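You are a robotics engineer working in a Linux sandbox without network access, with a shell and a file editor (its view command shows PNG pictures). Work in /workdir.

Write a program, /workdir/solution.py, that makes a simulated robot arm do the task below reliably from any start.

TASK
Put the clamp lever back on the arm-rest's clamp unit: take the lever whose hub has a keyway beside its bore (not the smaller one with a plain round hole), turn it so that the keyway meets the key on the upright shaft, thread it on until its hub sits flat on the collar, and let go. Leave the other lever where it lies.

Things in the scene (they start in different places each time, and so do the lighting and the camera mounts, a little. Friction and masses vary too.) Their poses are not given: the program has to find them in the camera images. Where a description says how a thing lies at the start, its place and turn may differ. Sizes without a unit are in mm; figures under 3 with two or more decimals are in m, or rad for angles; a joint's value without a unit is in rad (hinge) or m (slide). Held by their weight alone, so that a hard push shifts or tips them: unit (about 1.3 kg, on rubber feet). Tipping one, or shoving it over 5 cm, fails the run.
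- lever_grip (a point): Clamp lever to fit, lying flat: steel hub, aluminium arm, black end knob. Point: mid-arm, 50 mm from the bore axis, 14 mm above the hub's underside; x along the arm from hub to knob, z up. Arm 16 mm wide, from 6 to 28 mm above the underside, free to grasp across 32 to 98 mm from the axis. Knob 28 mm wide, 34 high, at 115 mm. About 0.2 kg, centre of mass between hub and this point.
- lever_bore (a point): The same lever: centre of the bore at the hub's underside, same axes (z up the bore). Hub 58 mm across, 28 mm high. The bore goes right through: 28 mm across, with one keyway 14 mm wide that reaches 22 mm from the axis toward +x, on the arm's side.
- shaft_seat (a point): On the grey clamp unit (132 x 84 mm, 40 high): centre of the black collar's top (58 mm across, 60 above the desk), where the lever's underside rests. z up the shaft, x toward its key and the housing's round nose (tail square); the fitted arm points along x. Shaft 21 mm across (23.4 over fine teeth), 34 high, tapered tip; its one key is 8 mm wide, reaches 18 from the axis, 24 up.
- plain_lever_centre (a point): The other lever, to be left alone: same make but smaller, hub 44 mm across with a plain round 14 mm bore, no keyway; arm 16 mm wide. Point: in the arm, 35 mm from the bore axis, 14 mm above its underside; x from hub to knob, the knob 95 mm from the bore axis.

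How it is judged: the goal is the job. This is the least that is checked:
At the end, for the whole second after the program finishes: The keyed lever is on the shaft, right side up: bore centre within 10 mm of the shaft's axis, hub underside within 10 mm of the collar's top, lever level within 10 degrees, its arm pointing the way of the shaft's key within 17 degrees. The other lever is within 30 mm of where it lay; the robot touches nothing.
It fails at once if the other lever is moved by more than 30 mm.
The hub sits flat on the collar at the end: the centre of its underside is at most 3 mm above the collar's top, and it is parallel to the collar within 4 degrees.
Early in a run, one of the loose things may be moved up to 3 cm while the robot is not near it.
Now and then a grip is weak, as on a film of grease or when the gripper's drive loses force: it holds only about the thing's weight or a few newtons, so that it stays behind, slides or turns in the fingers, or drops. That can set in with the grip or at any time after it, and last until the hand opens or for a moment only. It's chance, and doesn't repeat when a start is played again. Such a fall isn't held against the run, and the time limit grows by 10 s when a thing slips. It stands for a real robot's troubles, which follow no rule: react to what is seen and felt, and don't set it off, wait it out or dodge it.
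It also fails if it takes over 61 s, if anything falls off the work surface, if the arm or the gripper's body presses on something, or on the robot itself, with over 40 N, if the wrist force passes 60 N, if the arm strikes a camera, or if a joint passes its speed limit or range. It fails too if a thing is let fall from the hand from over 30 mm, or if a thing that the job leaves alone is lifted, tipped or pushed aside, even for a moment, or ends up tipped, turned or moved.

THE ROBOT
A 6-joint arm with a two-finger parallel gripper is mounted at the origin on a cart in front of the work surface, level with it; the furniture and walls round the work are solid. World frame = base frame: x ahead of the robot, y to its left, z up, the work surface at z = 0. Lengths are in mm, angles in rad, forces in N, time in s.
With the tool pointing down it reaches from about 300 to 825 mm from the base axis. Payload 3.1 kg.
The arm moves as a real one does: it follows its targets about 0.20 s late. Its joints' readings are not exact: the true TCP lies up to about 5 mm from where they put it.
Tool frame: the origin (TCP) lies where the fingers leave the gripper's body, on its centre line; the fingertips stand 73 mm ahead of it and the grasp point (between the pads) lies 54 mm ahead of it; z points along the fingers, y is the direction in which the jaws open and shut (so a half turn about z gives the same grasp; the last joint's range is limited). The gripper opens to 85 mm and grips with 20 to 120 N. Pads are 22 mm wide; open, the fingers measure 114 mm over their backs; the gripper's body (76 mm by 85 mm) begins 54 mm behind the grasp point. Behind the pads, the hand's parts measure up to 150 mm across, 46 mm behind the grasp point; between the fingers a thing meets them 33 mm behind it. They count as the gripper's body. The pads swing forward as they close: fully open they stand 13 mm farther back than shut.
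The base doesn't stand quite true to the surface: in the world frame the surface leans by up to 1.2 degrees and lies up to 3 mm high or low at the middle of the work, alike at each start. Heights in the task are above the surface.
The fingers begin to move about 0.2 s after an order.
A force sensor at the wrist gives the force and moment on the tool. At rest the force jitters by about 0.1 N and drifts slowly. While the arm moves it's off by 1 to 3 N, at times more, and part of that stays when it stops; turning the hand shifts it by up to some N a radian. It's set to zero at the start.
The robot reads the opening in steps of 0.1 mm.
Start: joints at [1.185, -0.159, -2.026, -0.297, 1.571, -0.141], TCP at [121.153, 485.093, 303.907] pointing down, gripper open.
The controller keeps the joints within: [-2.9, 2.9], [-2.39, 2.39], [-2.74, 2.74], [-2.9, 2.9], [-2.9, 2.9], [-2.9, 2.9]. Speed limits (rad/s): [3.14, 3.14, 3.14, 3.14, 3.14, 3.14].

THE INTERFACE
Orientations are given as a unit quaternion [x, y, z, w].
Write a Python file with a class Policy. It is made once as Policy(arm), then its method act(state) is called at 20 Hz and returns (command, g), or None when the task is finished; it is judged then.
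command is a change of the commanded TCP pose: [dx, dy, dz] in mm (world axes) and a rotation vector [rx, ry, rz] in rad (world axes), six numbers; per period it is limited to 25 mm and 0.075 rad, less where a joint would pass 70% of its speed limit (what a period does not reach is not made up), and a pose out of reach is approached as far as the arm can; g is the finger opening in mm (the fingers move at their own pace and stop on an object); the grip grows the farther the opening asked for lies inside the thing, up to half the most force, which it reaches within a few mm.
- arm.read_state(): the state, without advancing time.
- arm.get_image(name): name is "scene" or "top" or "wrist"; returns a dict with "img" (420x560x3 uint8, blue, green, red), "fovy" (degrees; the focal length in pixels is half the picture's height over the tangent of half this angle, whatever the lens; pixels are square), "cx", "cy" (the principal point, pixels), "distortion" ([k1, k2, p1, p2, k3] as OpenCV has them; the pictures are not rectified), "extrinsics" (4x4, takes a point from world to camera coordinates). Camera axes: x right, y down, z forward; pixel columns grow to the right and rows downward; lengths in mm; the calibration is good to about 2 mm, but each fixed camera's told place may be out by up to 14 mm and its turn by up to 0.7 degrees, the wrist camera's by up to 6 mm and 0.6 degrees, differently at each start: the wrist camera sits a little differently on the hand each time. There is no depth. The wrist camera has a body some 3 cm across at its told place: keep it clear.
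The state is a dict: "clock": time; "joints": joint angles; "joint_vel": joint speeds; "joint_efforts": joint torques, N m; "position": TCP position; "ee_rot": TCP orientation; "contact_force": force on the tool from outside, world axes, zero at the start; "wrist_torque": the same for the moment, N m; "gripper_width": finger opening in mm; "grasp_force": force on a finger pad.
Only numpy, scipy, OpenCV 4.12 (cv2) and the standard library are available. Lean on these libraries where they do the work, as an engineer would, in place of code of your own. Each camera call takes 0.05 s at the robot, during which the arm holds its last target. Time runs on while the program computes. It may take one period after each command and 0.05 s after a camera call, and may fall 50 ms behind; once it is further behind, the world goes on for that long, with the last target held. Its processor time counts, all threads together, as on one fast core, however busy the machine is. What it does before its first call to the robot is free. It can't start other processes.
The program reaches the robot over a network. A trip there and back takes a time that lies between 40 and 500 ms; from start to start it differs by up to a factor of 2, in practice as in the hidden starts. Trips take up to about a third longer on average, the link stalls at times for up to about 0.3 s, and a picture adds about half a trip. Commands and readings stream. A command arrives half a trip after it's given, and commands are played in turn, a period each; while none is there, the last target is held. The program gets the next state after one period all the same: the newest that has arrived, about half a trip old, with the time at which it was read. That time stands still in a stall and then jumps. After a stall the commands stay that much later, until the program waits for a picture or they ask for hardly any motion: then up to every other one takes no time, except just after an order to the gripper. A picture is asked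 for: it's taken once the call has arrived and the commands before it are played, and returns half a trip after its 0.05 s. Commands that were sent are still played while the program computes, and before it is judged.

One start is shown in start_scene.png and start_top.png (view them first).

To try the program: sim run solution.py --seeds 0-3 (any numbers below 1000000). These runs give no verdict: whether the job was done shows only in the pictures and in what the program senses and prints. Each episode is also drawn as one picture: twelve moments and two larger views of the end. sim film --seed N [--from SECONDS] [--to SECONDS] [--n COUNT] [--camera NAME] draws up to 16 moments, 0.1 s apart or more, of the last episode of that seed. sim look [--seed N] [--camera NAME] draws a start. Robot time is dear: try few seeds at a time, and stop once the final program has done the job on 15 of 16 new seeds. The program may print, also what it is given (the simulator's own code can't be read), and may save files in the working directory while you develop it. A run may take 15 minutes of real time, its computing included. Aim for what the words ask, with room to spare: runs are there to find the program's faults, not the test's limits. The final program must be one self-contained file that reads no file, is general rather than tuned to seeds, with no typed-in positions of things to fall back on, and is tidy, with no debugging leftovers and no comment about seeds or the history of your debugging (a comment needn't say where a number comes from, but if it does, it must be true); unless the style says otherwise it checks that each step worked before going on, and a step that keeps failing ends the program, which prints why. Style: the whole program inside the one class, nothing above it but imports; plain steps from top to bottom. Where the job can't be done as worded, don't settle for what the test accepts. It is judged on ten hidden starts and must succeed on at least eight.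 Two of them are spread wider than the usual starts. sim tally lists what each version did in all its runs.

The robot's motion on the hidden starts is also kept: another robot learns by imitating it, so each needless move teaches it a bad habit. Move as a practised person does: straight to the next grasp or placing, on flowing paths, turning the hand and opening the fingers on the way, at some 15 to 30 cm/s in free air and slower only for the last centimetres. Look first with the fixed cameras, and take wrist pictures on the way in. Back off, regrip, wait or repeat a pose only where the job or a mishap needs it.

View /workdir/start_scene.png

View /workdir/start_top.png

```bash
cd /workdir; ls -la; sim --help; nproc; python3 -c "import cv2,scipy,numpy;print(cv2.__version__,scipy.__version__,numpy.__version__)"
```

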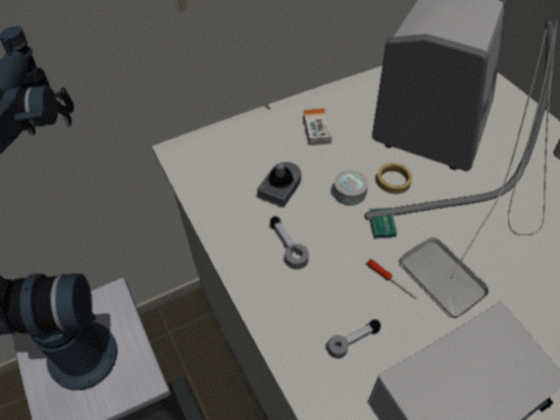

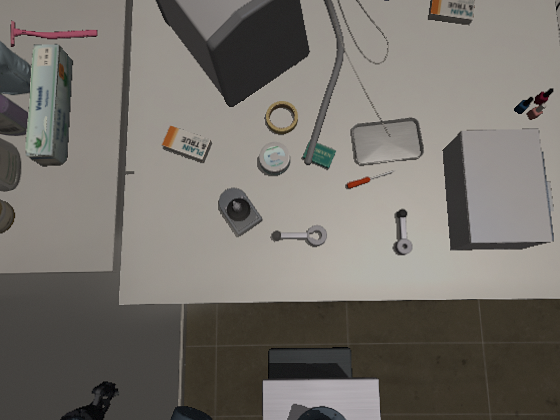

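```text
total 652
drwxr-xr-x  3 agent agent   4096 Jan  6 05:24 .
drwxr-xr-x 23 root  root    4096 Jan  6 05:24 ..
drwxr-xr-x  2 agent agent   4096 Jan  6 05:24 pics
-rw-r--r--  1 agent agent 377953 Jan  1  1970 start_scene.png
-rw-r--r--  1 agent agent 271979 Jan  1  1970 start_top.png
usage: sim [-h] {run,look,film,tally} ...

positional arguments:
  {run,look,film,tally}

options:
  -h, --help            show this help message and exit
4
4.12.0 1.16.1 2.3.5
```

```bash
cd /workdir; sim run --help; sim look --help; sim film --help; sim tally; for s in 1 2 3; do sim look --seed $s; done; ls -la pics
```

```text
usage: sim run [-h] [--seeds SEEDS] [--film] program

positional arguments:
  program

options:
  -h, --help     show this help message and exit
  --seeds SEEDS
  --film
usage: sim look [-h] [--seed SEED] [--camera CAMERA]

options:
  -h, --help       show this help message and exit
  --seed SEED
  --camera CAMERA
usage: sim film [-h] [--seed SEED] [--from START] [--to STOP] [--n N]
                [--camera CAMERA]

options:
  -h, --help       show this help message and exit
  --seed SEED
  --from START
  --to STOP
  --n N
  --camera CAMERA
no runs yet
picture: /workdir/pics/look_1.png
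picture: /workdir/pics/look_2.png
picture: /workdir/pics/look_3.png
total 1124
drwxr-xr-x 2 agent agent   4096 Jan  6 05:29 .
drwxr-xr-x 3 agent agent   4096 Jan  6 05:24 ..
-rw-r--r-- 1 agent agent 375268 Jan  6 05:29 look_1.png
-rw-r--r-- 1 agent agent 381572 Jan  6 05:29 look_2.png
-rw-r--r-- 1 agent agent 380087 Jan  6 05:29 look_3.png
```

```bash
cd /workdir; for s in 1 2 3 4 5 6; do sim look --seed $s --camera top; cp pics/look_$s.png pics/ltop_$s.png;  sim look --seed $s --camera scene; cp pics/look_$s.png pics/lscene_$s.png; done; sim look --seed 1 --camera wrist; ls pics; python3 -c "
import cv2,numpy as np
for c in ['top','scene']:
  im=[cv2.imread(f'pics/l{c}_{s}.png') for s in range(1,7)]
  cv2.imwrite(f'pics/m_{c}.png',np.vstack([np.hstack(im[:3]),np.hstack(im[3:])]))
"
```

```text
picture: /workdir/pics/look_4.png
picture: /workdir/pics/look_5.png
picture: /workdir/pics/look_6.png
picture: /workdir/pics/look_7.png
picture: /workdir/pics/look_8.png
picture: /workdir/pics/look_9.png
picture: /workdir/pics/look_10.png
picture: /workdir/pics/look_11.png
picture: /workdir/pics/look_12.png
picture: /workdir/pics/look_13.png
picture: /workdir/pics/look_14.png
picture: /workdir/pics/look_15.png
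picture: /workdir/pics/look_16.png
look_1.png
look_10.png
look_11.png
look_12.png
look_13.png
look_14.png
look_15.png
look_16.png
look_2.png
look_3.png
look_4.png
look_5.png
look_6.png
look_7.png
look_8.png
look_9.png
lscene_1.png
lscene_2.png
lscene_3.png
lscene_4.png
lscene_5.png
lscene_6.png
ltop_1.png
ltop_2.png
ltop_3.png
ltop_4.png
ltop_5.png
ltop_6.png
```

```bash
cd /workdir; rm pics/l[ts]*; python3 -c "
import cv2,numpy as np
for c,o in [('top',4),('scene',5)]:
  im=[cv2.imread(f'pics/look_{o+2*s}.png') for s in range(6)]
  cv2.imwrite(f'pics/m_{c}.png',np.vstack([np.hstack(im[:3]),np.hstack(im[3:])]))
"
```

View /workdir/pics/m_top.png

View /workdir/pics/m_scene.png

View /workdir/pics/look_16.png

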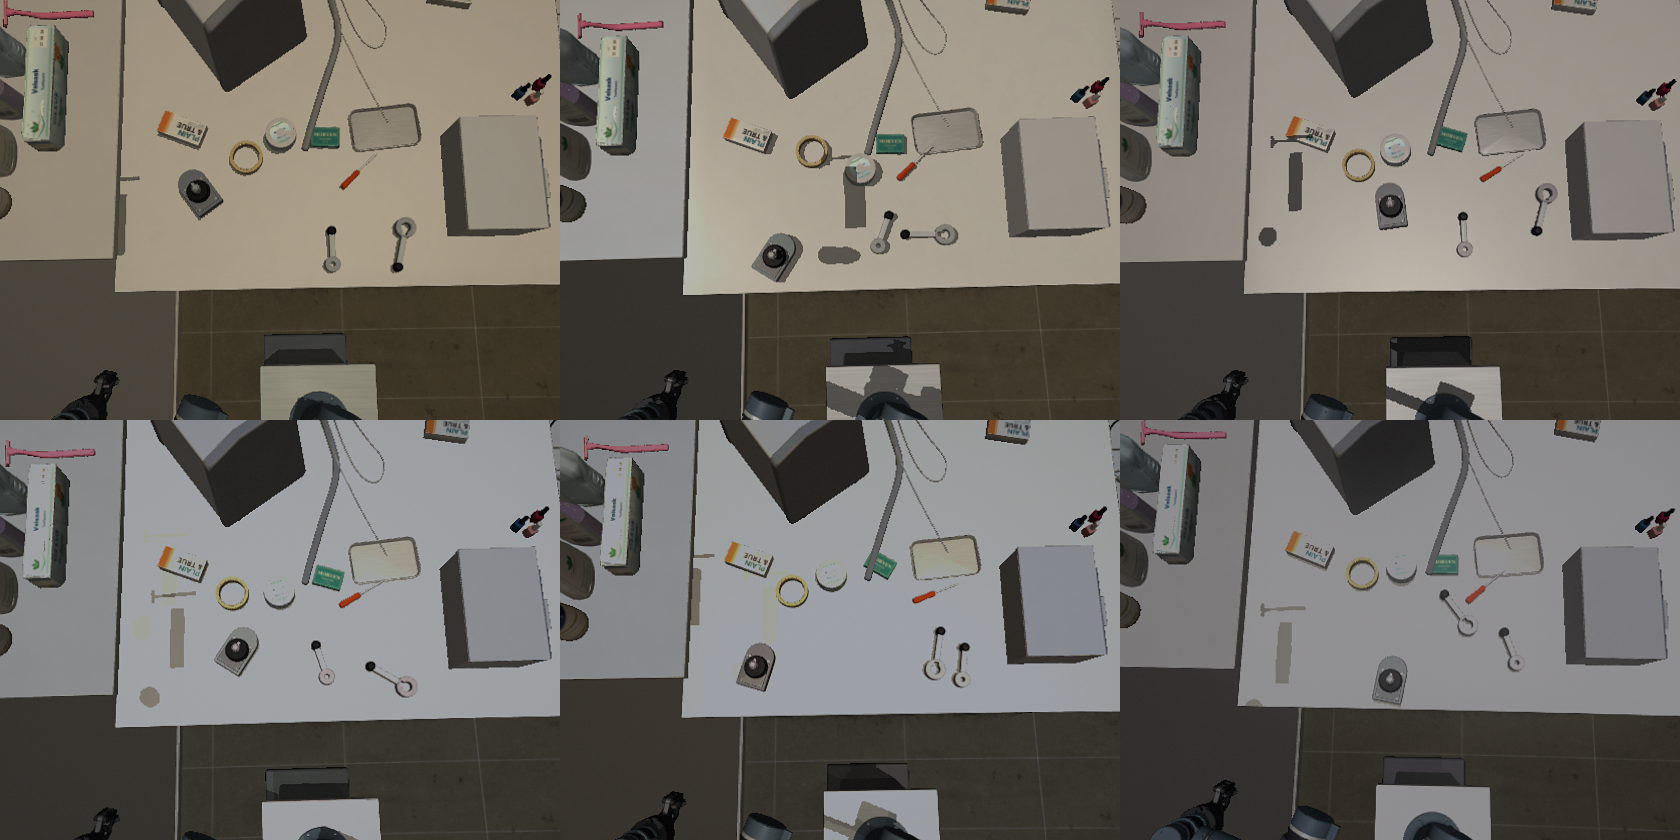

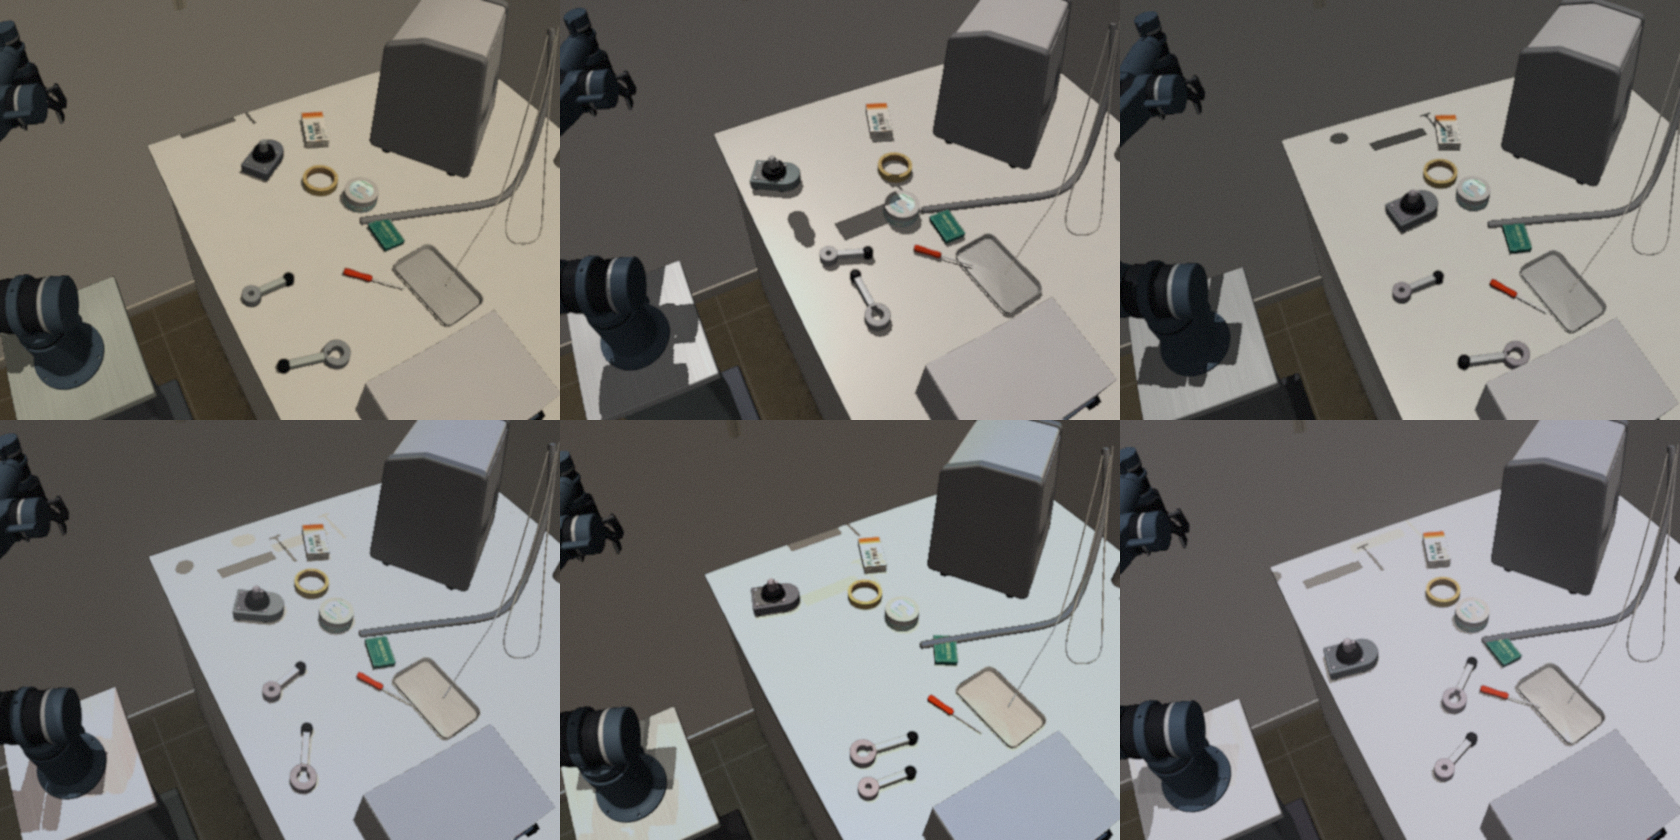

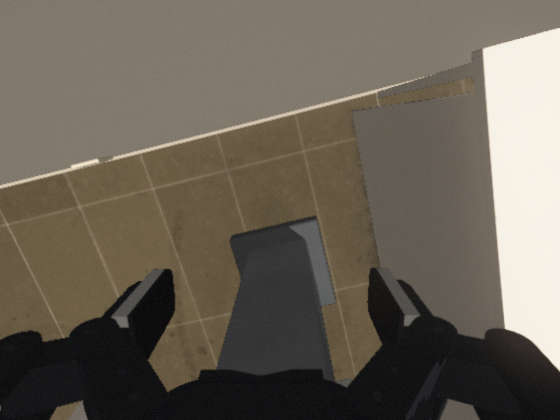

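```bash
cd /workdir; mkdir -p data dev; cat > dev/probe0.py <<'E'
import numpy as np, pickle, time, os
class Policy:
    def __init__(s, arm):
        s.arm=arm
    def act(s, st):
        np.set_printoptions(precision=3,suppress=True)
        d={'st':st}
        for n in ['top','scene','wrist']:
            d[n]=s.arm.get_image(n)
            print(n,s.arm.read_state()['clock'])
        if not os.path.exists('/workdir/data/p0_0.pkl'):
            print(st)
            for n in ['top','scene','wrist']:
                print({k:v for k,v in d[n].items() if k!='img'})
        i=0
        while os.path.exists(f'/workdir/data/p0_{i}.pkl'): i+=1
        pickle.dump(d,open(f'/workdir/data/p0_{i}.pkl','wb'))
        return None
E
time sim run dev/probe0.py --seeds 1-2; ls data
```

```text
seed 1: ran (2.35 s)
  peaks (forces smoothed over 0.04 s; joint_speed as a share of its limit): {'wrist_N': 0.07, 'joint_speed': 0.0}
  printed:
    top 0.25
    scene 0.6
    wrist 0.95
    {'clock': 0.0, 'joints': array([ 1.186, -0.158, -2.033, -0.289,  1.573, -0.141]), 'joint_vel': array([-0.   , -0.001, -0.001, -0.   ,  0.001,  0.001]), 'joint_efforts': array([  0.007, -23.145,  18.294,  -4.449,   0.038,   0.035]), 'position': array([119.33 , 482.577, 298.681]), 'ee_rot': array([ 0.788,  0.616, -0.007,  0.003]), 'contact_force': array([0., 0., 0.]), 'wrist_torque': array([0.009, 0.006, 0.004]), 'grasp_force': 0.0, 'gripper_width': 85.40999999999998}
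    {'fovy': 47.99585276443347, 'cx': 285.6087166775409, 'cy': 216.8900396896441, 'distortion': array([0.045, 0.   , 0.   , 0.   , 0.   ]), 'extrinsics': array([[  -0.019,   -1.   ,    0.013,  107.591],
           [  -0.988,    0.016,   -0.155,  545.168],
           [   0.155,   -0.016,   -0.988, 1281.984],
           [   0.   ,    0.   ,    0.   ,    1.   ]])}
    {'fovy': 46.41287059689179, 'cx': 286.09053421019354, 'cy': 211.22449777184198, 'distortion': array([-0.167,  0.   ,  0.   ,  0.   ,  0.   ]), 'extrinsics': array([[   0.891,   -0.454,    0.002, -485.675],
           [  -0.352,   -0.694,   -0.628,  318.935],
           [   0.286,    0.559,   -0.778, 1022.783],
           [   0.   ,    0.   ,    0.   ,    1.   ]])}
    {'fovy': 65.77430833696403, 'cx': 285.16797976405854, 'cy': 209.13806139099177, 'distortion': array([0.019, 0.   , 0.   , 0.   , 0.   ]), 'extrinsics': array([[  0.971,  -0.241,  -0.004,  -1.041],
           [ -0.23 ,  -0.929,   0.289, 437.837],
           [ -0.073,  -0.279,  -0.957, 515.957],
           [  0.   ,   0.   ,   0.   ,   1.   ]])}
seed 2: ran (2.93 s)
  peaks (forces smoothed over 0.04 s; joint_speed as a share of its limit): {'wrist_N': 0.07, 'joint_speed': 0.0}
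  printed:
    top 0.375
    scene 0.925
    wrist 1.4667
2 run
p0_0.pkl
p0_1.pkl

real	0m3.950s
user	0m0.020s
sys	0m0.008s
```

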